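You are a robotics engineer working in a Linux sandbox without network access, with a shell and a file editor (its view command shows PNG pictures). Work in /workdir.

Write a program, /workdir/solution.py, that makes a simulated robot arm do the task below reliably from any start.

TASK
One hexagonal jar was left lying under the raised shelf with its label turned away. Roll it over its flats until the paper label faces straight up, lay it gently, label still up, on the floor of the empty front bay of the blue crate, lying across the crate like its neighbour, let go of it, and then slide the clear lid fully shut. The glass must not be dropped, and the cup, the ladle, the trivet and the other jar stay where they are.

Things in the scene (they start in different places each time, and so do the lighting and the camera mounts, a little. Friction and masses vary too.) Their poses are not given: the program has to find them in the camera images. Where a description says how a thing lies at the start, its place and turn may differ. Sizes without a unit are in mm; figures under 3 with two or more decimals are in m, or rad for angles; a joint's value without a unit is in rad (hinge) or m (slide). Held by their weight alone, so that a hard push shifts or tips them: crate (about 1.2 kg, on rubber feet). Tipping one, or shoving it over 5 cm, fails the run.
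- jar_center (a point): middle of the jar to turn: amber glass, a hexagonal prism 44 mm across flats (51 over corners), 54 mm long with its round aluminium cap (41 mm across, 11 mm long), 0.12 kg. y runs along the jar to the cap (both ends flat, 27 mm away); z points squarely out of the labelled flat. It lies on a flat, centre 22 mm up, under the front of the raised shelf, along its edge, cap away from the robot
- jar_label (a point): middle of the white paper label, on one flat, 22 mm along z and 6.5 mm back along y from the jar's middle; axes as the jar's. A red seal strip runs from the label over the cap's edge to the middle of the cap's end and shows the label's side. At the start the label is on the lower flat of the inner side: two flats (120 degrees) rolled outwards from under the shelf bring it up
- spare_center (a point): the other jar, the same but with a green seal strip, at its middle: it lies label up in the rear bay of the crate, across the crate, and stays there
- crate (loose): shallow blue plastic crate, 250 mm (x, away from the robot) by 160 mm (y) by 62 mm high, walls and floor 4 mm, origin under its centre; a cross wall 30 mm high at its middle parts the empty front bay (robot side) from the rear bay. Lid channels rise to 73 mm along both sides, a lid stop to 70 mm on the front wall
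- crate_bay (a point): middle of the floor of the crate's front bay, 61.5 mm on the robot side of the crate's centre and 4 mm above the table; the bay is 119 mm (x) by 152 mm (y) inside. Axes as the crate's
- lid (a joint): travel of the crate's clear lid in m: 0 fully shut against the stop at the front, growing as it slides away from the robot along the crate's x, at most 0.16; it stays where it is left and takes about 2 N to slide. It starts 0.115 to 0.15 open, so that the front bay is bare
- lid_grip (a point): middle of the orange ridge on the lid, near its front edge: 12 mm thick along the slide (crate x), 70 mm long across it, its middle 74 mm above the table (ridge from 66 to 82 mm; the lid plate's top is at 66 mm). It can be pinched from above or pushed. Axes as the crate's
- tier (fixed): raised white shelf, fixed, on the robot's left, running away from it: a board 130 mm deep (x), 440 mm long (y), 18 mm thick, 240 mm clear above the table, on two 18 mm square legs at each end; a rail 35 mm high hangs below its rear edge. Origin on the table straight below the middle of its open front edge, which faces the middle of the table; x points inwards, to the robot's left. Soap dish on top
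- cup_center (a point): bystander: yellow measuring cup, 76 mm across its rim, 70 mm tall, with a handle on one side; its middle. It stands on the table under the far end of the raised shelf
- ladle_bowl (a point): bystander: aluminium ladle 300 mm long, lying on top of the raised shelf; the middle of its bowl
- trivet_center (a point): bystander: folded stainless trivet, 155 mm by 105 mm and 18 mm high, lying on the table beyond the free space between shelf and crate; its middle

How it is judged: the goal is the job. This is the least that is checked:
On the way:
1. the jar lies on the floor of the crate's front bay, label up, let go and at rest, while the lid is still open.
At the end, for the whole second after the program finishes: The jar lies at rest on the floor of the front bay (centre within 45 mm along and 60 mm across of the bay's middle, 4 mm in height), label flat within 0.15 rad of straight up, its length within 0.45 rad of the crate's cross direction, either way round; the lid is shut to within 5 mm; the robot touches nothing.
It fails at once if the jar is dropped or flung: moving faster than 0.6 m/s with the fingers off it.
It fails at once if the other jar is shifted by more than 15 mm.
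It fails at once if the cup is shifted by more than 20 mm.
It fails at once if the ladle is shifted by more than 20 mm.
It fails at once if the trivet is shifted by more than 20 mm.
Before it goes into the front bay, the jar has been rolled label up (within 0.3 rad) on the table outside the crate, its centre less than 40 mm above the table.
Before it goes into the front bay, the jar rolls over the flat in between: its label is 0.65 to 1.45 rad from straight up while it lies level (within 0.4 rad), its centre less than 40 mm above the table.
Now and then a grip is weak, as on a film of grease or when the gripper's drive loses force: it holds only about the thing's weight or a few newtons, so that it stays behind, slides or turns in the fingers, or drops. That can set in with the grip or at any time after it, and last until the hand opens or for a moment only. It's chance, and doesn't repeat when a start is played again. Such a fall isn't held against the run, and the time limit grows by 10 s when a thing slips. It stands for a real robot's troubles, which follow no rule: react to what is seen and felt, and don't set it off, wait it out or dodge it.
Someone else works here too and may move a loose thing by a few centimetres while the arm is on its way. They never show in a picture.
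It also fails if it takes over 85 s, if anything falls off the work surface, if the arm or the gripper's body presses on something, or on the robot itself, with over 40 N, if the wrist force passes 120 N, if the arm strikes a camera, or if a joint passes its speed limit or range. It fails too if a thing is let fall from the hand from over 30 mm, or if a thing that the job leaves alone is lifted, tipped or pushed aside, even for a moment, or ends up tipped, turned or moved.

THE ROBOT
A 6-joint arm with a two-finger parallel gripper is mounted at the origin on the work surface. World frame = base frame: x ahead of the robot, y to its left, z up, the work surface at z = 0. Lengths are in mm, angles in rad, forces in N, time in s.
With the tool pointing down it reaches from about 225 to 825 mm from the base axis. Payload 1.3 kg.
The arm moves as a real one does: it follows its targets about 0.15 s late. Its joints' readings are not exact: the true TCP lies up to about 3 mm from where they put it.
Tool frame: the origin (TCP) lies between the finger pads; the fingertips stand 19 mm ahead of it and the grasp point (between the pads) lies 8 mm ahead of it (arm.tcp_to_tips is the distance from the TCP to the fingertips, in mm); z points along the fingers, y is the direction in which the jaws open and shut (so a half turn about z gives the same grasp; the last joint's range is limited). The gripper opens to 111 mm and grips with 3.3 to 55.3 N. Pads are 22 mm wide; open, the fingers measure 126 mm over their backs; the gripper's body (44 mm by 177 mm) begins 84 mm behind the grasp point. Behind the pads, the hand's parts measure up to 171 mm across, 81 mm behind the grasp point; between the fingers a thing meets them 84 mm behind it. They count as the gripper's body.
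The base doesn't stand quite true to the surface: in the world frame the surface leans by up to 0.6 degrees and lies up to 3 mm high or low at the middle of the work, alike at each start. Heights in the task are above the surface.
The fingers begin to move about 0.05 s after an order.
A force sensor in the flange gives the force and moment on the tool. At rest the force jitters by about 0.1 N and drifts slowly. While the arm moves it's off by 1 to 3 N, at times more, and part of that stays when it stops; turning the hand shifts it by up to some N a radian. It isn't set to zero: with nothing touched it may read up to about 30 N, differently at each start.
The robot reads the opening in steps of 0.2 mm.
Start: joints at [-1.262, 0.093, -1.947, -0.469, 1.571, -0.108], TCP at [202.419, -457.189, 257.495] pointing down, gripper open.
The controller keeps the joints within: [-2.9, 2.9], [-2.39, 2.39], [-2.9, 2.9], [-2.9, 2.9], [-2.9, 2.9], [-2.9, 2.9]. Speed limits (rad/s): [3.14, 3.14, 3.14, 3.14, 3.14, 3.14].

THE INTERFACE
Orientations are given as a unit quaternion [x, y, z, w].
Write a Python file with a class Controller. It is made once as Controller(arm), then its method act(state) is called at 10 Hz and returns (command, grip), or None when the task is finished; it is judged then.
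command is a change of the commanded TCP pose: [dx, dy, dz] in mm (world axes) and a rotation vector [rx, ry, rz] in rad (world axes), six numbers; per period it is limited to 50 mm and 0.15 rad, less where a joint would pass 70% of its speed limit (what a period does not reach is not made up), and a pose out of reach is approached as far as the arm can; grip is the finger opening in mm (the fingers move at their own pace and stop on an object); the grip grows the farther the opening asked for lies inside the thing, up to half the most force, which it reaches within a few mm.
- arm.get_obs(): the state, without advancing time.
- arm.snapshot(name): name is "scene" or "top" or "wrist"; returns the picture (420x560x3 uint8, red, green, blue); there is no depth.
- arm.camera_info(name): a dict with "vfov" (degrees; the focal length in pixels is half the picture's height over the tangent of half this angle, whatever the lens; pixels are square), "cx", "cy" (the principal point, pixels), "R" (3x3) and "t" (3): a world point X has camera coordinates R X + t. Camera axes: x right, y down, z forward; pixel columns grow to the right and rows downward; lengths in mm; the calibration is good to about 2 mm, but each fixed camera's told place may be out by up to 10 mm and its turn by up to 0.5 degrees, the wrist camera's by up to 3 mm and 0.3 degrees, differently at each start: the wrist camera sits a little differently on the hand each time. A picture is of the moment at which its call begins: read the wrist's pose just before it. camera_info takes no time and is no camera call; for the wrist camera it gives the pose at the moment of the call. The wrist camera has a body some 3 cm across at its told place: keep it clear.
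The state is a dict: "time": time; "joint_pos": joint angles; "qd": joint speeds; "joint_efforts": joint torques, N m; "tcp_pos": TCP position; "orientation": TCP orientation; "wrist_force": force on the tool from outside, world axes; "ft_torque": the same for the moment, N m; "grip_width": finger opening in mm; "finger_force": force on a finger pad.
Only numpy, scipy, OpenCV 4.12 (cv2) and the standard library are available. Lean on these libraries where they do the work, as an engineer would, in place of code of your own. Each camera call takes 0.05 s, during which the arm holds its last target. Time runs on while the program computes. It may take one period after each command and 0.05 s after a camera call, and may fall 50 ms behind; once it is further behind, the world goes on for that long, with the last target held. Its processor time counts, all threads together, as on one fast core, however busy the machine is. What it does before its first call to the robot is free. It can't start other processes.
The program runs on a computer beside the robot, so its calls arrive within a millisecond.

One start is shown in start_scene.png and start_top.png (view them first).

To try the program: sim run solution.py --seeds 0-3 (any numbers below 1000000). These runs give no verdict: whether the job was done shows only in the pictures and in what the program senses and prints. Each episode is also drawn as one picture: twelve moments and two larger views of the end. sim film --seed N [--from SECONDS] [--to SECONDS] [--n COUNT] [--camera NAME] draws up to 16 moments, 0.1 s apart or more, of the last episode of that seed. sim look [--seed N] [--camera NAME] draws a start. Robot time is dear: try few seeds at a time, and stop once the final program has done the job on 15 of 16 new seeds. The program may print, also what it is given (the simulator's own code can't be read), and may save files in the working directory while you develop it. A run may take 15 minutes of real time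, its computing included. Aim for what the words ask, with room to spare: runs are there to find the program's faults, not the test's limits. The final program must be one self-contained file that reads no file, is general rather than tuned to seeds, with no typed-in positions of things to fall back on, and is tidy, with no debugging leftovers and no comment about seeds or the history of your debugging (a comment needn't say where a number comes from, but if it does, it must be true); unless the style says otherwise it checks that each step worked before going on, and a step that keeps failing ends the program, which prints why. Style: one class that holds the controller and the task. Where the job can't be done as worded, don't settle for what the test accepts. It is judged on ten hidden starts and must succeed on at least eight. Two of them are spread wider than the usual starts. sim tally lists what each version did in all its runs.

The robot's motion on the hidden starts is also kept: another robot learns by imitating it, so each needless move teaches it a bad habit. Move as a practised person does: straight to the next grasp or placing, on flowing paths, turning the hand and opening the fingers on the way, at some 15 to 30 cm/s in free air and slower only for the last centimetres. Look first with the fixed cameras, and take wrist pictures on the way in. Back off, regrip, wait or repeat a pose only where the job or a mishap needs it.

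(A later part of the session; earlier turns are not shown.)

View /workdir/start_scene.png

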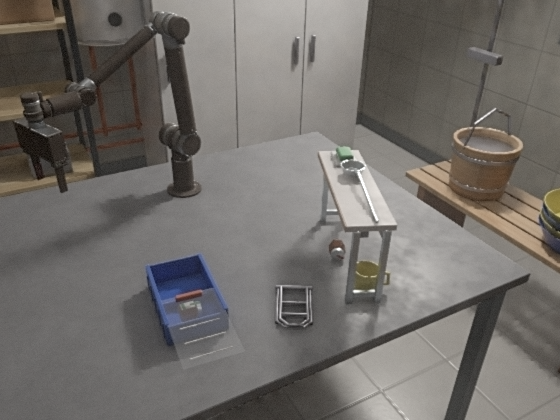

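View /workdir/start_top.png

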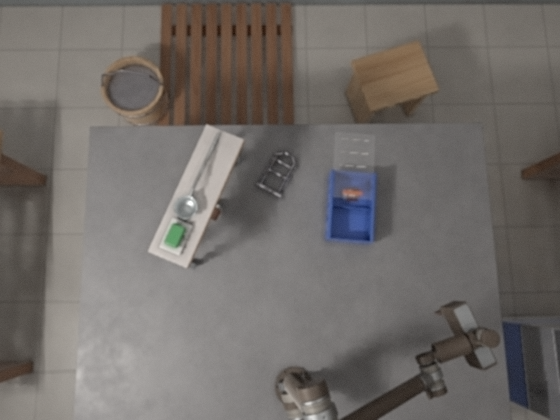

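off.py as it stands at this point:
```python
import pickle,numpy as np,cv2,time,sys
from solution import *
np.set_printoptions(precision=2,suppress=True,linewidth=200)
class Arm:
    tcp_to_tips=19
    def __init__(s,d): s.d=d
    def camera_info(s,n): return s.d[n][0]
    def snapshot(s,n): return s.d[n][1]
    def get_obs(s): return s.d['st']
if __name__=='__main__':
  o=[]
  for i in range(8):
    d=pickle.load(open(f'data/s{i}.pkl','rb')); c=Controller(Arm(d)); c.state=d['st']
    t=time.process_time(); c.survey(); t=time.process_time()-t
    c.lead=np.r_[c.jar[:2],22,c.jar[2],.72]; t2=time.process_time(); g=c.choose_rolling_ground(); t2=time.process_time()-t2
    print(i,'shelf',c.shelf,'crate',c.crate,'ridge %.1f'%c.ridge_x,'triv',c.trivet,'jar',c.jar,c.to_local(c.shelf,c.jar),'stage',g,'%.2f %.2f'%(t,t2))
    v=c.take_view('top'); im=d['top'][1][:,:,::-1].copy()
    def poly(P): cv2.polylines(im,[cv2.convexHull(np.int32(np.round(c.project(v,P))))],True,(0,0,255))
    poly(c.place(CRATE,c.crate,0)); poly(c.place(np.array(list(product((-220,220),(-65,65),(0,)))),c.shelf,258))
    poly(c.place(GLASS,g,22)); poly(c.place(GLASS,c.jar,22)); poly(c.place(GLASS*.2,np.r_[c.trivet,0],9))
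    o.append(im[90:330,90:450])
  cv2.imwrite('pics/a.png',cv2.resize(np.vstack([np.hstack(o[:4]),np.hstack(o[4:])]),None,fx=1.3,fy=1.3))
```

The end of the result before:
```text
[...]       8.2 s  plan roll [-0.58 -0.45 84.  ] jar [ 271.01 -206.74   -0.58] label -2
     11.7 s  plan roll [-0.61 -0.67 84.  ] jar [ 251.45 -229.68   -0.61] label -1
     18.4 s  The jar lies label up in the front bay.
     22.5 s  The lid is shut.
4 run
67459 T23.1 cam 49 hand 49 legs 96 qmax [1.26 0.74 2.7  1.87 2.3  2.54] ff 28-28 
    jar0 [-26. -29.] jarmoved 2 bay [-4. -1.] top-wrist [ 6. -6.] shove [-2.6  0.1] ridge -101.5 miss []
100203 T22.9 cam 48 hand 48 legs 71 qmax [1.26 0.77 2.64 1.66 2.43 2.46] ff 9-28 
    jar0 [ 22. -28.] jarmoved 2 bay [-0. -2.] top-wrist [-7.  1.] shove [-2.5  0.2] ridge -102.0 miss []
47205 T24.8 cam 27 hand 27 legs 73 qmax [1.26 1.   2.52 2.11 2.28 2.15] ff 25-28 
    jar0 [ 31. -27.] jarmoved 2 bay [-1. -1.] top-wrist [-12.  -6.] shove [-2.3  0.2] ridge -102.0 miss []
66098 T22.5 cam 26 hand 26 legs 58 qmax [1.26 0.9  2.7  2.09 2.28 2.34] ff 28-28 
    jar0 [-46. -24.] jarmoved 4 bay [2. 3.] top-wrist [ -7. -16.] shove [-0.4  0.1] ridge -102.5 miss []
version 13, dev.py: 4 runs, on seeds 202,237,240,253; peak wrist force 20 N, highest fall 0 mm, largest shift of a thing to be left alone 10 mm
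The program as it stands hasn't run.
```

```bash
cd /workdir; cat > pk.py <<'E'
from off import *
for tag in sys.argv[1:]:
    log,pics=pickle.load(open(f'data/run_{tag}.pkl','rb'))
    F=np.array([l['st']['wrist_force'] for l in log]); F=F-F[0]
    print(tag)
    for l,f in zip(log,F):
        if np.linalg.norm(f)>7.5: print('  %.1f'%l['st']['time'],l['ph'],f,l['pose'],'ff %.1f'%l['st']['finger_force'])
    for p in pics:
        if p.get('kind')=='crate': print('  crate %.1f'%p['st']['time'],p['cam'],p['ok'],p['crate'],p['ridge'])
E
python3 pk.py 67459 100203 47205 66098; grep drawn out.txt
```

```text
67459
  11.1 stow_jar/roll [-0.3   1.08  9.25] [ 272.3  -206.72   22.2    -0.57   -0.44] ff 27.6
  11.2 stow_jar/roll [-1.36  0.79  7.61] [ 271.9  -208.98   22.53   -0.57   -0.41] ff 27.6
  11.3 stow_jar/roll [-2.08  1.    7.65] [ 271.19 -210.64   23.16   -0.58   -0.34] ff 27.6
  11.6 stow_jar/roll [ 0.73 -3.96  6.88] [ 267.47 -216.13   25.07   -0.58   -0.07] ff 27.6
  11.7 stow_jar/roll [-0.78 -3.41  7.65] [ 266.18 -218.16   25.29   -0.58    0.02] ff 27.6
  11.8 stow_jar/roll [-1.49 -2.37  8.29] [ 264.85 -220.25   25.3    -0.58    0.12] ff 27.6
  11.9 stow_jar/roll [-1.6  -2.34 11.54] [ 263.43 -222.38   25.08   -0.58    0.22] ff 27.6
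  12.0 stow_jar/roll/settle [-2.98 -1.85 12.6 ] [ 262.12 -224.4    24.64   -0.58    0.32] ff 27.6
  12.1 stow_jar/roll/settle [-2.74 -1.14 12.98] [ 260.81 -226.4    23.99   -0.58    0.42] ff 27.6
  15.4 stow_jar/roll [-2.66 -0.67 11.03] [ 242.76 -243.28   23.65   -0.61    0.  ] ff 27.6
  15.5 stow_jar/roll/settle [-4.69  0.19 15.38] [ 241.45 -245.06   23.44   -0.61    0.1 ] ff 27.6
  15.6 stow_jar/roll/settle [-5.92  0.96 19.41] [ 240.24 -246.89   23.1    -0.61    0.19] ff 27.6
  15.7 stow_jar/roll/settle [-4.16  0.69 15.99] [ 239.19 -248.76   22.71   -0.61    0.28] ff 27.6
  15.8 stow_jar/lay_in_bay/move [-3.38  1.06 12.86] [ 238.39 -249.94   22.3    -0.61    0.34] ff 27.6
  crate 17.3 wrist True [ 537.49 -188.85    0.  ] 27.5
  crate 19.8 wrist True [ 537.99 -188.78    0.01] 27.0
  crate 23.1 wrist True [ 535.4  -188.64    0.01] -101.5
100203
  1.8 go_to_shelf/move [-9.05 -1.23  1.75] [ 373.02 -213.23  184.01   -1.22    0.36] ff 0.0
  2.0 go_to_shelf/move [-8.65 -1.65 -0.66] [ 397.15 -173.34  171.29   -0.99    0.41] ff 0.0
  2.1 go_to_shelf/move [-10.27  -2.16  -1.33] [ 410.22 -154.43  166.31   -0.88    0.44] ff 0.0
  2.2 go_to_shelf/move [-8.75 -2.5  -1.89] [ 423.3  -135.69  161.08   -0.76    0.47] ff 0.0
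  2.3 go_to_shelf/move [-6.78 -4.4  -1.78] [ 439.89 -110.21  153.88   -0.61    0.5 ] ff 0.0
  2.4 go_to_shelf/move [-8.59 -3.71  0.03] [450.32 -95.64 148.4   -0.52   0.52] ff 0.0
  2.5 go_to_shelf/move [-8.06 -4.65 -1.44] [461.9  -80.62 141.66  -0.42   0.55] ff 0.0
  2.7 go_to_shelf/move [-7.58 -5.36 -0.12] [477.98 -54.35 133.11  -0.27   0.58] ff 0.0
  2.8 go_to_shelf/move [-6.09 -6.73 -1.75] [488.31 -39.77 127.11  -0.18   0.61] ff 0.0
  2.9 stow_jar/take_jar/approach/move [-6.7  -7.38 -1.36] [500.15 -25.83 120.33  -0.08   0.63] ff 0.0
  3.0 stow_jar/take_jar/approach/move [-5.86 -6.84  0.16] [515.7    1.09 111.81   0.06   0.67] ff 0.0
  3.1 stow_jar/take_jar/approach/move [-6.64 -7.53 -2.4 ] [525.04  14.47 106.83   0.13   0.7 ] ff 0.0
  3.2 stow_jar/take_jar/approach/move [-4.33 -6.19 -3.24] [534.24  26.41 102.97   0.18   0.75] ff 0.0
  3.4 stow_jar/take_jar/approach/move [-5.16 -7.73 -1.86] [541.7   36.05  98.1    0.2    0.82] ff 0.0
  3.5 stow_jar/take_jar/approach/move [-6.89 -7.18 -2.28] [544.01  41.62  94.46   0.19   0.86] ff 0.0
  3.6 stow_jar/take_jar/approach/move [-4.8  -7.65 -2.72] [547.1   46.22  89.98   0.17   0.88] ff 0.0
  3.7 stow_jar/take_jar/approach/move [-3.95 -7.89 -1.93] [543.9   62.73  78.48   0.17   0.89] ff 0.0
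  3.8 stow_jar/take_jar/approach/move [-4.69 -7.38 -2.09] [542.44  74.07  71.22   0.17   0.89] ff 0.0
  3.9 stow_jar/take_jar/move [-5.52 -7.32 -2.36] [539.63  85.42  61.68   0.17   0.89] ff 0.0
  4.1 stow_jar/take_jar/move [-4.79 -7.8  -1.02] [535.16 106.55  48.81   0.18   0.89] ff 0.0
  4.2 stow_jar/take_jar/move [-4.69 -6.98 -1.5 ] [533.71 111.6   42.17   0.18   0.89] ff 0.0
  4.3 stow_jar/take_jar/settle [-4.75 -7.36 -1.02] [531.45 121.6   35.47   0.17   0.89] ff 0.0
  4.4 stow_jar/take_jar/settle [-5.44 -7.35 -3.15] [527.7  137.08  30.12   0.18   0.89] ff 0.0
  4.5 stow_jar/take_jar/settle [-5.28 -8.16 -3.43] [524.21 151.27  26.49   0.18   0.89] ff 0.0
  4.6 stow_jar/take_jar/settle [-5.97 -6.27 -2.41] [521.18 162.5   24.28   0.18   0.89] ff 0.0
  4.8 stow_jar/take_jar/wait_for_fingers [-4.76 -6.91 -2.69] [519.7  167.62  22.93   0.17   0.9 ] ff 0.0
  4.9 stow_jar/take_jar/wait_for_fingers [-5.06 -7.37 -2.74] [519.26 167.78  22.44   0.17   0.9 ] ff 0.0
  5.0 stow_jar/take_jar/wait_for_fingers [-5.22 -6.87 -3.03] [518.93 168.02  22.26   0.17   0.9 ] ff 0.0
  5.1 stow_jar/shift_to_free_ground/move [-5.51 -6.4  -2.7 ] [518.71 168.03  22.06   0.17   0.9 ] ff 27.6
  5.2 stow_jar/shift_to_free_ground/move [-5.26 -6.8  -3.09] [518.71 168.04  22.08   0.17   0.9 ] ff 27.6
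  5.3 stow_jar/shift_to_free_ground/move [-5.85 -6.42 -1.88] [517.79 167.61  21.85   0.17   0.9 ] ff 8.7
  5.4 stow_jar/shift_to_free_ground/move [-5.9  -6.75 -1.53] [516.22 161.32  20.51   0.17   0.91] ff 27.6
  5.5 stow_jar/shift_to_free_ground/move [-5.51 -7.11 -3.55] [517.81 146.79  21.48   0.17   0.9 ] ff 27.7
  5.6 stow_jar/shift_to_free_ground/move [-5.06 -6.45 -4.79] [522.25 129.98  28.23   0.17   0.9 ] ff 27.7
  5.7 stow_jar/shift_to_free_ground/move [-4.76 -7.46 -5.12] [527.26 111.28  39.07   0.17   0.9 ] ff 27.6
  5.8 stow_jar/shift_to_free_ground/move [-6.89 -6.73 -4.18] [532.3   92.67  54.2    0.17   0.91] ff 27.6
  5.9 stow_jar/shift_to_free_ground/move [-4.72 -6.49 -2.65] [537.43  74.04  72.49   0.17   0.91] ff 27.6
  6.0 stow_jar/shift_to_free_ground/move [-5.58 -7.13 -3.59] [539.55  55.75  90.19   0.16   0.91] ff 27.7
  6.1 stow_jar/shift_to_free_ground/move [-6.01 -6.76 -5.51] [534.86  37.73 103.22   0.15   0.9 ] ff 27.7
  6.2 stow_jar/shift_to_free_ground/move [-4.34 -6.17 -3.53] [525.72  19.61 113.12   0.12   0.9 ] ff 27.6
  6.3 stow_jar/shift_to_free_ground/move [-5.99 -6.84 -4.72] [505.6    3.49 114.9    0.08   0.9 ] ff 27.6
  6.4 stow_jar/shift_to_free_ground/move [-5.34 -7.05 -3.49] [485.19 -12.56 116.05   0.04   0.91] ff 27.6
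  6.5 stow_jar/shift_to_free_ground/move [-5.64 -7.15 -3.78] [464.18 -28.56 116.81   0.     0.9 ] ff 27.6
  6.6 stow_jar/shift_to_free_ground/move [-5.41 -7.78 -3.17] [443.07 -44.55 117.48  -0.04   0.9 ] ff 27.6
  6.7 stow_jar/shift_to_free_ground/move [-7.07 -6.37 -2.13] [422.5  -60.89 118.12  -0.08   0.9 ] ff 27.6
  6.8 stow_jar/shift_to_free_ground/set_down/move [-6.65 -5.77 -2.92] [401.56 -77.07 118.77  -0.12   0.9 ] ff 27.6
  6.9 stow_jar/shift_to_free_ground/set_down/move [-6.01 -7.53 -5.47] [380.69 -93.01 118.98  -0.16   0.9 ] ff 27.6
  7.0 stow_jar/shift_to_free_ground/set_down/move [-6.66 -5.48 -3.82] [ 361.72 -109.21  117.32   -0.21    0.9 ] ff 27.6
  7.1 stow_jar/shift_to_free_ground/set_down/move [-6.76 -5.83 -3.81] [ 348.11 -117.98  111.94   -0.23    0.9 ] ff 27.7
  7.2 stow_jar/shift_to_free_ground/set_down/move [-6.05 -5.93 -2.36] [ 342.23 -123.72  104.19   -0.25    0.9 ] ff 27.6
  7.3 stow_jar/shift_to_free_ground/set_down/move [-7.06 -5.94 -3.16] [ 339.15 -125.32   90.96   -0.25    0.9 ] ff 27.6
  7.4 stow_jar/shift_to_free_ground/set_down/move [-6.97 -6.73 -2.78] [ 338.53 -125.96   76.48   -0.25    0.9 ] ff 27.7
  7.5 stow_jar/shift_to_free_ground/set_down/move [-8.04 -6.87 -3.95] [ 338.27 -126.06   61.63   -0.25    0.9 ] ff 27.6
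  7.6 stow_jar/shift_to_free_ground/set_down/move [-6.96 -5.71 -4.39] [ 338.11 -126.     48.19   -0.25    0.9 ] ff 27.7
  7.7 stow_jar/shift_to_free_ground/set_down/move [-6.65 -6.18 -4.22] [ 337.97 -125.85   37.79   -0.25    0.9 ] ff 27.6
  7.8 stow_jar/shift_to_free_ground/set_down/move [-6.84 -5.53 -3.67] [ 338.   -125.85   31.02   -0.25    0.9 ] ff 27.6
  7.9 stow_jar/shift_to_free_ground/set_down/move [-6.03 -5.32 -3.98] [ 337.92 -125.76   26.71   -0.25    0.9 ] ff 27.6
  8.0 stow_jar/shift_to_free_ground/set_down/settle [-7.11 -6.32 -3.7 ] [ 337.89 -125.64   23.45   -0.25    0.9 ] ff 27.7
  8.1 stow_jar/let_go/wait_for_fingers [-9.32 -6.12  4.57] [ 339.47 -125.36   21.92   -0.27    0.9 ] ff 27.6
  8.2 stow_jar/let_go/wait_for_fingers [-7.14 -8.79 -2.92] [ 338.55 -125.86   18.97   -0.25    0.9 ] ff 0.0
  8.3 stow_jar/let_go/wait_for_fingers [-6.54 -6.49 -2.07] [ 339.07 -125.05   19.61   -0.26    0.9 ] ff 0.0
  8.4 stow_jar/take_jar/move [-7.26 -6.25 -2.76] [ 338.61 -124.15   19.55   -0.26    0.9 ] ff 0.0
  8.5 stow_jar/take_jar/move [-6.31 -5.45 -3.18] [ 338.8  -123.99   19.97   -0.27    0.91] ff 0.0
  8.6 stow_jar/take_jar/move [-6.99 -7.23 -2.96] [ 338.77 -125.28   20.56   -0.27    0.89] ff 0.0
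  8.7 stow_jar/take_jar/move [-6.98 -5.42 -2.03] [ 338.75 -125.62   20.58   -0.27    0.85] ff 0.0
  8.8 stow_jar/take_jar/move [-7.54 -6.63 -1.19] [ 338.69 -125.43   20.3    -0.27    0.77] ff 0.0
  8.9 stow_jar/take_jar/move [-6.21 -5.91 -2.03] [ 338.62 -124.93   19.97   -0.27    0.67] ff 0.0
  9.0 stow_jar/take_jar/move [-5.84 -6.13 -0.68] [ 338.63 -124.51   19.76   -0.27    0.56] ff 0.0
  9.1 stow_jar/take_jar/move [-6.26 -6.36 -1.56] [ 338.65 -124.15   19.65   -0.27    0.45] ff 0.0
  9.2 stow_jar/take_jar/move [-7.39 -5.91  0.01] [ 339.09 -124.2    20.71   -0.27    0.34] ff 0.0
  9.3 stow_jar/take_jar/move [-6.92 -5.1   1.1 ] [ 340.15 -124.61   22.43   -0.27    0.22] ff 0.0
  9.4 stow_jar/take_jar/move [-6.87 -4.73 -0.62] [ 340.3  -124.32   22.74   -0.27    0.11] ff 0.0
  10.6 stow_jar/roll [-6.75  1.33  6.66] [ 340.9  -122.66   22.03   -0.27   -0.44] ff 27.6
  10.7 stow_jar/roll [-6.45  0.79  6.73] [ 341.09 -124.93   22.33   -0.27   -0.41] ff 27.6
  10.8 stow_jar/roll [-6.61 -0.02  5.66] [ 341.2  -127.11   22.99   -0.28   -0.35] ff 27.6
  10.9 stow_jar/roll [-7.51 -0.34  6.02] [ 340.9  -129.3    23.71   -0.28   -0.26] ff 27.6
  11.0 stow_jar/roll [-6.53 -1.62  6.99] [ 340.37 -131.59   24.35   -0.28   -0.17] ff 27.6
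  11.1 stow_jar/roll [-4.96 -3.65  6.25] [ 339.63 -133.82   24.79   -0.28   -0.07] ff 27.6
  11.5 stow_jar/roll/settle [-5.51 -4.36  3.53] [ 335.16 -141.41   22.03   -0.28    0.32] ff 27.6
  11.6 stow_jar/roll/settle [-5.43 -5.26  1.18] [ 333.61 -143.71   20.8    -0.28    0.41] ff 27.6
  11.7 stow_jar/roll/settle [-6.81 -6.   -1.88] [ 329.65 -147.97   19.34   -0.27    0.48] ff 27.6
  11.8 stow_jar/roll/settle [-5.94 -5.51 -2.61] [ 328.74 -149.62   19.75   -0.27    0.54] ff 27.6
  11.9 stow_jar/let_go/wait_for_fingers [-7.21 -5.86 -3.67] [ 328.47 -150.56   19.79   -0.27    0.57] ff 27.6
  12.0 stow_jar/let_go/wait_for_fingers [-6.87 -5.28 -1.66] [ 330.65 -149.69   21.01   -0.27    0.58] ff 0.0
  12.1 stow_jar/let_go/wait_for_fingers [-6.32 -5.15 -0.57] [ 331.72 -149.14   21.54   -0.28    0.59] ff 0.0
  12.2 stow_jar/take_jar/move [-6.74 -5.38 -1.15] [ 332.24 -148.9    21.8    -0.28    0.59] ff 0.0
  12.3 stow_jar/take_jar/move [-6.63 -6.25 -0.99] [ 332.53 -148.81   21.95   -0.28    0.59] ff 0.0
  12.4 stow_jar/take_jar/move [-7.2  -5.73 -1.69] [ 334.37 -150.65   22.45   -0.28    0.58] ff 0.0
  12.5 stow_jar/take_jar/move [-8.34 -4.7  -1.22] [ 334.19 -150.8    21.49   -0.28    0.53] ff 0.0
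  12.6 stow_jar/take_jar/move [-7.18 -5.59 -1.67] [ 333.98 -150.69   20.73   -0.28    0.46] ff 0.0
  12.7 stow_jar/take_jar/move [-6.03 -4.46  0.29] [ 334.12 -150.81   21.2    -0.28    0.36] ff 0.0
  12.8 stow_jar/take_jar/move [-6.71 -4.9  -0.44] [ 334.08 -150.88   21.31   -0.27    0.25] ff 0.0
  12.9 stow_jar/take_jar/move [-6.54 -5.58  0.01] [ 333.94 -150.98   21.24   -0.28    0.13] ff 0.0
  14.4 stow_jar/roll [-6.55 -0.22  5.68] [ 330.63 -152.86   21.75   -0.28   -0.62] ff 27.6
  14.5 stow_jar/roll [-6.95  1.52  5.24] [ 330.31 -154.37   22.4    -0.28   -0.56] ff 27.6
  14.6 stow_jar/roll [-5.82  0.14  4.96] [ 329.86 -156.43   23.12   -0.28   -0.47] ff 27.6
  14.9 stow_jar/roll [-4.64 -3.16  5.46] [ 327.38 -163.28   24.39   -0.28   -0.19] ff 27.6
  15.0 stow_jar/roll [-5.78 -2.83  6.37] [ 326.73 -165.58   24.37   -0.28   -0.1 ] ff 27.6
  15.1 stow_jar/roll [-5.92 -1.62  8.83] [ 326.12 -167.84   24.17   -0.28   -0.  ] ff 27.6
  15.2 stow_jar/roll/settle [-8.19 -3.17 11.58] [ 325.47 -170.06   23.72   -0.28    0.09] ff 27.6
  15.3 stow_jar/roll/settle [-7.64 -3.44 11.55] [ 324.84 -172.29   23.12   -0.28    0.19] ff 27.6
  15.4 stow_jar/roll/settle [-6.65 -4.09  8.85] [ 324.25 -174.28   22.44   -0.29    0.28] ff 27.6
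  15.5 stow_jar/lay_in_bay/move [-6.28 -3.45  4.79] [ 323.77 -175.6    21.88   -0.29    0.34] ff 27.6
  15.6 stow_jar/lay_in_bay/move [-5.5  -4.25  2.84] [ 322.94 -176.53   21.52   -0.29    0.37] ff 27.6
  15.7 stow_jar/lay_in_bay/move [-6.59 -4.21 -1.45] [ 320.   -177.39   21.84   -0.29    0.37] ff 27.6
  15.8 stow_jar/lay_in_bay/move [-8.28 -5.11 -1.63] [ 323.56 -179.64   28.87   -0.32    0.37] ff 27.6
  15.9 stow_jar/lay_in_bay/move [-8.32 -4.41 -1.38] [ 334.16 -180.79   42.28   -0.38    0.37] ff 27.6
  16.0 stow_jar/lay_in_bay/move [-6.17 -5.11 -2.43] [ 347.32 -182.66   59.52   -0.45    0.37] ff 27.6
  16.1 stow_jar/lay_in_bay/move [-7.65 -5.59 -1.17] [ 361.9  -184.6    78.25   -0.53    0.37] ff 27.6
  16.2 stow_jar/lay_in_bay/move [-7.08 -4.7  -2.06] [ 377.76 -186.47   95.31   -0.61    0.36] ff 27.6
  16.3 stow_jar/lay_in_bay/move [-7.52 -2.91 -3.77] [ 394.3  -187.73  106.95   -0.71    0.36] ff 27.6
  16.5 stow_jar/lay_in_bay/move [-6.97 -1.91 -2.16] [ 436.24 -192.64  119.35   -0.93    0.36] ff 27.6
  16.9 stow_jar/lay_in_bay/settle [-7.56 -0.18 -1.02] [ 508.41 -198.37  120.44   -1.32    0.36] ff 27.6
  18.5 stow_jar/let_go/wait_for_fingers [-7.59  0.42  3.7 ] [ 560.31 -199.18   24.62   -1.51    0.39] ff 27.6
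  crate 16.7 wrist True [ 620.58 -196.14    0.06] 24.0
  crate 17.1 wrist True [ 620.03 -194.91    0.06] 24.5
  crate 19.5 wrist True [ 620.04 -195.13    0.06] 24.5
  crate 19.8 wrist True [ 620.33 -194.61    0.06] 24.0
  crate 22.9 wrist True [ 617.88 -194.45    0.06] -102.0
47205
  1.3 go_to_shelf/move [ 3.46 -7.14  0.01] [ 348.53 -312.62  209.11   -1.83    0.23] ff 0.0
  1.4 go_to_shelf/move [ 3.44 -6.96 -0.35] [ 366.83 -294.28  204.38   -1.72    0.25] ff 0.0
  1.5 go_to_shelf/move [ 2.35 -8.15  1.08] [ 385.09 -276.03  199.46   -1.6     0.28] ff 0.0
  1.6 go_to_shelf/move [ 7.14 -7.5  -0.55] [ 403.41 -257.77  194.52   -1.49    0.31] ff 0.0
  1.7 go_to_shelf/move [ 8.18 -8.89 -1.41] [ 420.93 -238.78  188.61   -1.38    0.33] ff 0.0
  1.8 go_to_shelf/move [ 8.16 -7.92 -2.51] [ 436.88 -218.54  180.45   -1.27    0.36] ff 0.0
  1.9 go_to_shelf/move [ 8.64 -8.06 -2.13] [ 455.1  -200.37  175.72   -1.15    0.38] ff 0.0
  2.0 go_to_shelf/move [ 9.19 -7.42 -1.79] [ 473.74 -182.58  171.39   -1.04    0.41] ff 0.0
  2.1 go_to_shelf/move [ 9.15 -8.03 -1.37] [ 492.19 -164.49  166.71   -0.93    0.44] ff 0.0
  2.2 go_to_shelf/move [ 9.85 -6.99 -2.37] [ 510.28 -146.38  161.38   -0.82    0.47] ff 0.0
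  2.4 go_to_shelf/move [10.07 -7.66  0.33] [ 533.18 -121.24  154.1    -0.67    0.5 ] ff 0.0
  2.5 go_to_shelf/move [10.73 -6.25 -0.7 ] [ 547.85 -106.83  148.61   -0.58    0.52] ff 0.0
  2.5 go_to_shelf/move [10.87 -6.54  0.27] [564.06 -92.69 141.92  -0.48   0.55] ff 0.0
  2.7 go_to_shelf/move [11.89 -3.87 -0.91] [585.92 -67.58 132.97  -0.34   0.58] ff 0.0
  2.8 go_to_shelf/move [12.71 -3.59 -1.17] [600.51 -52.83 126.96  -0.25   0.61] ff 0.0
  2.9 stow_jar/take_jar/approach/move [12.8  -3.76 -1.21] [616.96 -39.04 120.11  -0.15   0.63] ff 0.0
  3.0 stow_jar/take_jar/approach/move [14.11 -2.39 -1.46] [638.2  -15.94 111.23  -0.02   0.66] ff 0.0
  3.1 stow_jar/take_jar/approach/move [12.59 -2.69 -2.41] [651.05  -2.19 106.13   0.07   0.68] ff 0.0
< truncated lines 158-300 >
...7.6
  18.4 stow_jar/lay_in_bay/move [ 7.24 -7.84 -1.88] [ 497.23 -156.11  118.45   -1.41    0.37] ff 27.6
  18.4 stow_jar/lay_in_bay/move [ 4.83 -6.83 -3.35] [ 478.2  -172.71  118.64   -1.46    0.37] ff 27.6
  18.6 stow_jar/lay_in_bay/move [ 6.43 -6.84 -1.64] [ 459.18 -189.46  118.9    -1.52    0.37] ff 27.6
  18.6 stow_jar/lay_in_bay/settle [ 3.75 -7.92 -2.43] [ 440.19 -206.07  119.07   -1.57    0.37] ff 27.6
  18.8 stow_jar/lay_in_bay/settle [ 3.56 -6.8  -1.33] [ 421.3  -222.69  119.19   -1.63    0.37] ff 27.6
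  18.9 stow_jar/lay_in_bay/move [ 3.96 -6.44 -1.7 ] [ 390.93 -250.14  119.33   -1.72    0.37] ff 27.6
  19.3 stow_jar/lay_in_bay/set_down/move [ 3.81 -6.49 -2.78] [ 383.71 -256.9   121.59   -1.74    0.38] ff 27.6
  19.4 stow_jar/lay_in_bay/set_down/move [ 3.56 -7.07 -1.1 ] [ 386.   -256.84  123.26   -1.74    0.39] ff 27.6
  19.6 stow_jar/lay_in_bay/set_down/move [ 3.35 -6.73 -2.09] [ 390.78 -253.84  107.71   -1.74    0.39] ff 27.6
  19.7 stow_jar/lay_in_bay/set_down/move [ 3.09 -6.7  -2.47] [ 392.07 -253.36   94.66   -1.74    0.39] ff 27.6
  19.8 stow_jar/lay_in_bay/set_down/move [ 2.88 -7.16 -2.41] [ 392.92 -253.46   80.57   -1.74    0.39] ff 27.6
  19.9 stow_jar/lay_in_bay/set_down/move [ 4.54 -7.19 -2.64] [ 393.49 -253.56   66.21   -1.74    0.39] ff 27.6
  20.0 stow_jar/lay_in_bay/set_down/move [ 3.5  -7.41 -2.29] [ 393.74 -253.43   53.05   -1.74    0.38] ff 27.6
  20.1 stow_jar/lay_in_bay/set_down/move [ 3.39 -7.   -1.54] [ 393.5  -252.91   42.67   -1.74    0.38] ff 27.6
  20.3 stow_jar/lay_in_bay/set_down/move [ 3.9  -6.93 -2.05] [ 392.94 -251.77   31.06   -1.74    0.38] ff 27.6
  20.4 stow_jar/lay_in_bay/set_down/settle [ 4.28 -5.97 -1.76] [ 393.08 -251.49   27.47   -1.74    0.38] ff 27.6
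  20.5 stow_jar/lay_in_bay/set_down/settle [ 4.23 -6.74 -1.91] [ 393.5  -251.69   24.57   -1.74    0.38] ff 27.6
  20.7 stow_jar/let_go/wait_for_fingers [ 4.23 -7.96 -2.65] [ 393.78 -252.88   21.03   -1.74    0.38] ff 0.0
  20.8 stow_jar/let_go/wait_for_fingers [ 3.55 -7.93 -0.77] [ 394.51 -252.56   21.62   -1.74    0.38] ff 0.0
  21.1 shut_lid/rise/move [ 3.75 -6.47 -2.12] [ 394.87 -252.26   25.42   -1.74    0.38] ff 0.0
  21.2 shut_lid/rise/move [ 3.54 -6.97 -3.25] [ 395.42 -252.81   35.63   -1.74    0.38] ff 0.0
  21.4 shut_lid/move [ 4.75 -7.16 -0.54] [ 395.75 -253.15   52.57   -1.74    0.38] ff 0.0
  21.4 shut_lid/move [ 4.52 -5.87 -1.32] [ 394.99 -252.21   73.26   -1.74    0.38] ff 0.0
  21.6 shut_lid/move [ 3.44 -7.38 -1.41] [ 397.72 -252.21   92.4    -1.74    0.37] ff 0.0
  22.0 shut_lid/move [ 3.24 -6.93 -0.83] [ 472.62 -265.29  117.03   -1.74    0.11] ff 0.0
  22.5 shut_lid/move [ 3.25 -6.88 -0.04] [ 504.27 -270.53   84.1    -1.74    0.  ] ff 0.0
  22.6 shut_lid/move [ 4.47 -6.48  0.71] [ 501.59 -270.69   82.7    -1.74    0.01] ff 0.0
  22.7 shut_lid/move [ 6.15 -7.87 -2.68] [ 489.95 -265.55   77.27   -1.74   -0.  ] ff 1.4
  22.8 shut_lid/move [ 7.05 -7.86 -1.22] [ 477.87 -263.36   77.77   -1.74    0.  ] ff 1.3
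  22.9 shut_lid/move [ 4.77 -8.31 -2.21] [ 463.39 -260.82   77.87   -1.74    0.  ] ff 1.3
  23.0 shut_lid/move [ 5.31 -8.96 -3.64] [ 448.38 -258.19   77.91   -1.74    0.  ] ff 1.3
  23.1 shut_lid/move [ 6.61 -8.62 -1.78] [ 433.34 -255.52   78.09   -1.74    0.  ] ff 1.3
  23.2 shut_lid/move [ 5.69 -7.35 -3.47] [ 418.59 -252.9    78.36   -1.74    0.  ] ff 1.3
  23.3 shut_lid/move [ 4.54 -8.38 -2.12] [ 405.03 -250.52   78.46   -1.74    0.  ] ff 1.2
  23.4 shut_lid/move [ 5.76 -7.38 -3.55] [ 394.36 -248.63   78.62   -1.74    0.  ] ff 1.2
  23.5 shut_lid/move [ 4.93 -6.83 -1.85] [ 386.96 -247.3    79.35   -1.74    0.  ] ff 1.1
  23.6 shut_lid/move [ 5.51 -6.95 -1.88] [ 382.08 -246.6    79.98   -1.74    0.  ] ff 1.1
  23.7 shut_lid/move [ 5.59 -5.79 -2.62] [ 378.51 -246.63   80.58   -1.74    0.  ] ff 1.1
  23.8 shut_lid/move [ 5.37 -5.69 -1.27] [ 375.79 -246.98   81.07   -1.74    0.  ] ff 1.0
  23.9 shut_lid/move [ 7.61 -5.6  -3.89] [ 374.22 -247.17   81.32   -1.74    0.  ] ff 2.2
  24.0 shut_lid/move [ 6.69 -5.78 -2.99] [ 373.03 -247.34   81.25   -1.74    0.  ] ff 1.7
  24.1 shut_lid/move [ 8.56 -6.02 -5.  ] [ 373.02 -247.35   81.32   -1.74    0.  ] ff 2.2
  24.4 shut_lid/settle [ 3.15 -7.3   0.23] [ 378.59 -256.86  113.74   -1.75   -0.01] ff 0.0
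  24.5 shut_lid/settle [ 1.97 -7.39 -0.04] [ 380.14 -257.59  128.04   -1.75   -0.01] ff 0.0
  24.6 shut_lid/settle [ 3.78 -6.6   0.61] [ 380.86 -256.99  135.92   -1.75   -0.01] ff 0.0
  24.7 shut_lid/settle [ 2.96 -7.26 -0.22] [ 382.12 -255.71  138.74   -1.75   -0.01] ff 0.0
  crate 18.9 wrist True [ 451.2  -261.88   -0.17] 20.0
  crate 19.1 wrist True [ 454.66 -262.49   -0.17] 16.5
  crate 19.1 wrist True [ 454.6  -262.5    -0.17] 16.5
  crate 21.6 wrist True [ 455.09 -262.56   -0.17] 17.0
  crate 24.8 wrist True [ 452.74 -262.36   -0.17] -102.0
66098
  1.9 go_to_shelf/move [2.32 6.5  3.86] [ 368.46 -137.61  170.05   -1.27    0.44] ff 0.0
  2.5 go_to_shelf/move [0.53 6.59 3.93] [406.48 -15.25 132.07  -0.74   0.59] ff 0.0
  2.6 stow_jar/take_jar/approach/move [1.63 8.43 3.11] [409.4    7.07 123.06  -0.64   0.62] ff 0.0
  2.8 stow_jar/take_jar/approach/move [0.02 7.58 3.  ] [415.3   37.97 113.6   -0.52   0.66] ff 0.0
  3.3 stow_jar/take_jar/approach/move [-0.52  7.68  2.44] [433.73 102.59  81.96  -0.37   0.71] ff 0.0
  3.5 stow_jar/take_jar/approach/move [-1.32  7.47  3.24] [439.15 115.58  71.71  -0.38   0.71] ff 0.0
  3.7 stow_jar/take_jar/move [-0.93  7.83  2.62] [447.34 135.22  56.71  -0.38   0.71] ff 0.0
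  3.9 stow_jar/take_jar/move [-0.8   7.86  3.57] [452.03 154.83  45.63  -0.38   0.72] ff 0.0
  4.0 stow_jar/take_jar/move [0.34 7.29 2.83] [455.4  162.41  39.77  -0.39   0.72] ff 0.0
  4.1 stow_jar/take_jar/settle [-0.31  6.52  3.74] [461.   170.26  33.87  -0.4    0.71] ff 0.0
  4.2 stow_jar/take_jar/settle [-0.42  7.68  2.11] [465.64 183.16  29.1   -0.4    0.72] ff 0.0
  4.4 stow_jar/take_jar/wait_for_fingers [-0.66  9.56  2.71] [470.78 208.55  23.77  -0.4    0.72] ff 0.0
  4.5 stow_jar/take_jar/wait_for_fingers [-0.29  7.45  2.23] [473.12 212.75  22.35  -0.4    0.72] ff 0.0
  4.6 stow_jar/take_jar/wait_for_fingers [-0.45  7.5   2.6 ] [473.47 213.15  22.07  -0.4    0.72] ff 0.0
  4.7 stow_jar/shift_to_free_ground/move [-0.54  8.65  2.36] [473.69 213.11  22.03  -0.4    0.72] ff 27.6
  4.8 stow_jar/shift_to_free_ground/move [-0.55  8.2   2.33] [473.72 213.06  21.98  -0.4    0.72] ff 27.6
  4.9 stow_jar/shift_to_free_ground/move [0.63 8.83 3.28] [473.11 212.39  22.    -0.4    0.72] ff 27.6
  5.0 stow_jar/shift_to_free_ground/move [0.54 9.84 3.14] [469.55 204.7   22.05  -0.4    0.72] ff 27.6
  5.1 stow_jar/shift_to_free_ground/move [0.6  7.46 1.06] [464.98 190.85  25.59  -0.4    0.71] ff 27.6
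  5.2 stow_jar/shift_to_free_ground/move [1.25 8.33 0.5 ] [459.66 174.02  32.2   -0.4    0.71] ff 27.6
  5.3 stow_jar/shift_to_free_ground/move [0.62 7.84 0.25] [454.18 156.51  42.08  -0.4    0.71] ff 27.6
  5.4 stow_jar/shift_to_free_ground/move [-0.4   8.    0.89] [449.27 138.5   55.13  -0.4    0.71] ff 27.6
  5.5 stow_jar/shift_to_free_ground/move [-0.38  7.33  1.91] [444.73 119.98  70.12  -0.41   0.71] ff 27.6
  5.6 stow_jar/shift_to_free_ground/move [0.13 7.8  0.85] [438.97 105.65  86.23  -0.41   0.71] ff 27.6
  5.7 stow_jar/shift_to_free_ground/move [0.54 7.17 2.47] [432.5   89.12 100.46  -0.41   0.71] ff 27.6
  5.8 stow_jar/shift_to_free_ground/move [0.8  8.7  2.99] [423.98  70.58 110.69  -0.41   0.71] ff 27.6
  5.9 stow_jar/shift_to_free_ground/move [0.47 7.66 1.5 ] [413.05  50.05 116.01  -0.42   0.71] ff 27.6
  6.0 stow_jar/shift_to_free_ground/move [1.16 7.69 0.11] [400.54  27.46 117.84  -0.43   0.71] ff 27.6
  6.1 stow_jar/shift_to_free_ground/move [1.06 8.59 1.68] [387.83   4.28 118.84  -0.44   0.72] ff 27.6
  6.3 stow_jar/shift_to_free_ground/move [1.7  7.68 0.26] [358.28 -40.56 116.87  -0.46   0.72] ff 27.6
  6.6 stow_jar/shift_to_free_ground/move [ 1.31  7.98 -0.38] [ 319.87 -110.67  117.54   -0.5     0.72] ff 27.6
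  6.7 stow_jar/shift_to_free_ground/set_down/move [-0.44  8.06 -0.13] [ 307.02 -134.08  117.77   -0.51    0.72] ff 27.6
  6.8 stow_jar/shift_to_free_ground/set_down/move [-1.61  8.43  2.14] [ 294.65 -157.69  119.34   -0.52    0.72] ff 27.6
  6.9 stow_jar/shift_to_free_ground/set_down/move [1.02 7.39 1.24] [ 283.38 -179.43  118.69   -0.54    0.72] ff 27.6
  7.1 stow_jar/shift_to_free_ground/set_down/move [-1.08  8.1   0.32] [ 270.3  -201.71  103.41   -0.55    0.72] ff 27.6
  7.2 stow_jar/shift_to_free_ground/set_down/move [0.49 8.03 2.35] [ 270.59 -208.27   92.14   -0.55    0.72] ff 27.6
  7.4 stow_jar/shift_to_free_ground/set_down/move [0.83 7.36 2.24] [ 269.63 -208.9    62.22   -0.55    0.72] ff 27.6
  7.5 stow_jar/shift_to_free_ground/set_down/move [-0.15  7.92  2.49] [ 269.42 -208.81   48.67   -0.55    0.72] ff 27.6
  7.6 stow_jar/shift_to_free_ground/set_down/move [0.2  8.63 0.59] [ 269.34 -208.72   38.3    -0.55    0.72] ff 27.6
  7.8 stow_jar/shift_to_free_ground/set_down/move [0.64 7.45 2.72] [ 269.36 -208.65   27.16   -0.55    0.72] ff 27.6
  7.9 stow_jar/let_go/wait_for_fingers [-2.47  7.79 10.28] [ 270.17 -208.55   24.41   -0.56    0.72] ff 27.6
  8.1 stow_jar/let_go/wait_for_fingers [2.21 6.53 3.48] [ 270.1  -208.48   22.23   -0.56    0.72] ff 0.0
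  8.2 stow_jar/take_jar/move [0.41 7.14 2.46] [ 269.23 -206.53   21.65   -0.56    0.72] ff 0.0
  8.6 stow_jar/take_jar/move [-0.02  8.02  2.32] [ 270.06 -209.73   23.58   -0.56    0.66] ff 0.0
  8.7 stow_jar/take_jar/move [0.67 7.9  1.41] [ 270.21 -209.53   23.11   -0.56    0.58] ff 0.0
  9.0 stow_jar/take_jar/move [-0.26  7.98  0.58] [ 271.58 -209.29   24.46   -0.57    0.25] ff 0.0
  9.5 stow_jar/take_jar/settle [-0.99  7.42 -0.57] [ 273.66 -202.52   21.92   -0.58   -0.3 ] ff 0.0
  9.7 stow_jar/take_jar/wait_for_fingers [-0.18  7.38 -2.02] [ 274.04 -202.17   22.74   -0.57   -0.42] ff 0.0
  9.9 stow_jar/take_jar/wait_for_fingers [-0.36  7.38 -2.48] [ 272.49 -204.7    22.37   -0.58   -0.44] ff 0.0
  10.1 stow_jar/roll [ 0.28  8.   -0.24] [ 272.29 -205.44   22.27   -0.57   -0.45] ff 27.6
  10.2 stow_jar/roll [1.37 9.76 6.  ] [ 271.84 -206.83   22.26   -0.57   -0.44] ff 27.6
  10.3 stow_jar/roll [0.67 9.63 5.18] [ 271.03 -209.54   22.64   -0.58   -0.41] ff 27.6
  10.4 stow_jar/roll [ 0.38 10.41  5.81] [ 270.25 -211.63   23.47   -0.58   -0.35] ff 27.6
  10.5 stow_jar/roll [1.36 9.86 7.27] [ 269.24 -213.86   24.48   -0.58   -0.27] ff 27.6
  10.6 stow_jar/roll [ 1.3  11.01 10.51] [ 268.07 -216.11   25.37   -0.58   -0.17] ff 27.6
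  10.7 stow_jar/roll [ 0.44  9.29 13.5 ] [ 266.7  -218.09   26.11   -0.58   -0.08] ff 27.6
  10.8 stow_jar/roll [-1.09  9.23 16.79] [ 265.35 -220.19   26.64   -0.58    0.01] ff 27.6
  10.9 stow_jar/roll [-1.33  9.46 17.75] [ 263.98 -222.31   26.93   -0.58    0.11] ff 27.6
  11.0 stow_jar/roll [-1.25  8.91 19.03] [ 262.35 -224.76   27.01   -0.59    0.22] ff 27.6
  11.1 stow_jar/roll/settle [-2.38  8.17 18.28] [ 261.   -226.96   26.81   -0.59    0.31] ff 27.6
  11.2 stow_jar/roll/settle [-1.36  7.45 15.18] [ 259.65 -229.     26.43   -0.59    0.41] ff 27.6
  11.3 stow_jar/roll/settle [1.52 4.72 8.77] [ 258.47 -230.74   25.99   -0.59    0.49] ff 27.6
  11.4 stow_jar/let_go/wait_for_fingers [2.31 6.27 5.36] [ 256.71 -230.21   25.54   -0.59    0.55] ff 27.6
  11.6 stow_jar/let_go/wait_for_fingers [0.84 7.05 2.46] [ 253.62 -228.66   24.46   -0.58    0.58] ff 0.0
  11.7 stow_jar/take_jar/move [1.61 7.88 2.15] [ 254.64 -228.57   24.93   -0.58    0.59] ff 0.0
  12.3 stow_jar/take_jar/move [-0.77  7.64  1.47] [ 256.28 -231.89   24.71   -0.58    0.35] ff 0.0
  12.4 stow_jar/take_jar/move [-0.06  7.54  1.15] [ 256.09 -231.7    24.22   -0.59    0.24] ff 0.0
  12.8 stow_jar/take_jar/move [-0.09  7.87 -0.67] [ 256.81 -229.29   21.86   -0.6    -0.2 ] ff 0.0
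  13.7 stow_jar/roll [-0.16  8.12  1.76] [ 252.42 -229.36   21.41   -0.6    -0.65] ff 27.6
  13.8 stow_jar/roll [-0.35  8.67  3.17] [ 252.19 -230.86   21.82   -0.6    -0.62] ff 27.6
  13.9 stow_jar/roll [1.07 8.65 2.88] [ 251.4  -232.34   22.64   -0.6    -0.56] ff 27.6
  14.0 stow_jar/roll [0.41 8.54 5.35] [ 250.26 -234.4    23.61   -0.6    -0.47] ff 27.6
  14.1 stow_jar/roll [0.39 9.25 3.61] [ 248.95 -236.72   24.49   -0.6    -0.38] ff 27.6
  14.2 stow_jar/roll [0.49 9.36 6.25] [ 247.65 -239.15   25.18   -0.6    -0.29] ff 27.6
  14.3 stow_jar/roll [1.56 8.74 7.92] [ 246.22 -241.1    25.69   -0.6    -0.19] ff 27.6
  14.4 stow_jar/roll [ 1.77  9.49 13.55] [ 244.84 -243.1    25.97   -0.6    -0.1 ] ff 27.6
  14.5 stow_jar/roll [ 1.27  8.98 15.01] [ 243.44 -245.13   26.01   -0.6    -0.01] ff 27.6
  14.6 stow_jar/roll/settle [-1.08 10.78 18.25] [ 242.06 -247.14   25.85   -0.6     0.09] ff 27.6
  14.7 stow_jar/roll/settle [-0.86  9.41 15.93] [ 240.48 -249.32   25.5    -0.61    0.19] ff 27.6
  14.8 stow_jar/roll/settle [ 1.75  7.49 12.05] [ 239.26 -251.11   25.05   -0.61    0.28] ff 27.6
  14.9 stow_jar/lay_in_bay/move [ 2.71  7.54 10.09] [ 238.37 -252.33   24.69   -0.61    0.33] ff 27.6
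  15.1 stow_jar/lay_in_bay/move [2.71 6.97 6.26] [ 237.22 -252.79   24.39   -0.62    0.37] ff 27.6
  15.2 stow_jar/lay_in_bay/move [1.71 8.04 0.99] [ 234.75 -250.61   24.44   -0.62    0.37] ff 27.6
  15.4 stow_jar/lay_in_bay/move [ 1.93  7.47 -2.1 ] [ 250.26 -241.8    43.34   -0.68    0.37] ff 27.6
  15.5 stow_jar/lay_in_bay/move [ 1.56  8.22 -0.65] [ 265.55 -235.89   60.47   -0.73    0.37] ff 27.6
  18.1 stow_jar/let_go/wait_for_fingers [0.33 4.75 7.77] [ 485.02 -124.45   26.94   -1.49    0.39] ff 27.6
  20.4 shut_lid/move [ 5.9   4.51 -3.49] [ 567.86 -114.83   77.22   -1.49    0.  ] ff 1.3
  20.5 shut_lid/move [ 5.25  5.5  -2.94] [ 552.89 -115.98   77.25   -1.49   -0.  ] ff 1.3
  20.6 shut_lid/move [ 6.36  4.26 -2.83] [ 537.39 -117.22   77.32   -1.49   -0.  ] ff 1.3
  20.8 shut_lid/move [ 5.84  5.34 -2.99] [ 506.42 -119.68   77.59   -1.49    0.  ] ff 1.3
  20.9 shut_lid/move [ 5.59  6.23 -2.77] [ 492.54 -120.81   77.81   -1.49    0.  ] ff 1.2
  21.2 shut_lid/move [ 4.51  6.75 -1.72] [ 469.22 -124.5    80.06   -1.49    0.  ] ff 1.1
  21.3 shut_lid/move [ 4.21  6.57 -1.54] [ 465.55 -125.81   80.71   -1.49    0.  ] ff 1.1
  21.4 shut_lid/move [ 4.35  7.02 -1.03] [ 462.84 -126.81   81.05   -1.49    0.  ] ff 1.0
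  21.6 shut_lid/move [ 6.14  5.61 -3.09] [ 459.86 -127.94   81.42   -1.49    0.  ] ff 2.0
  21.7 shut_lid/move [ 6.42  5.98 -2.54] [ 459.31 -128.17   81.39   -1.49    0.  ] ff 1.9
  21.8 shut_lid/move [ 7.95  4.98 -4.1 ] [ 459.26 -128.17   81.42   -1.49    0.  ] ff 2.4
  crate 16.5 wrist True [ 543.84 -120.96    0.08] 19.0
  crate 16.6 wrist True [ 543.76 -121.17    0.08] 18.5
  crate 16.8 wrist True [ 543.66 -121.17    0.08] 19.0
  crate 19.0 wrist True [ 543.19 -121.71    0.08] 19.5
  crate 19.3 wrist True [ 543.69 -121.61    0.08] 19.5
  crate 22.5 wrist True [ 543.29 -121.46    0.08] -102.5
seed 202 drawn, picture: /workdir/pics/film_57_202.png
seed 237 drawn, picture: /workdir/pics/film_57_237.png
seed 240 drawn, picture: /workdir/pics/film_57_240.png
seed 253 drawn, picture: /workdir/pics/film_57_253.png
```

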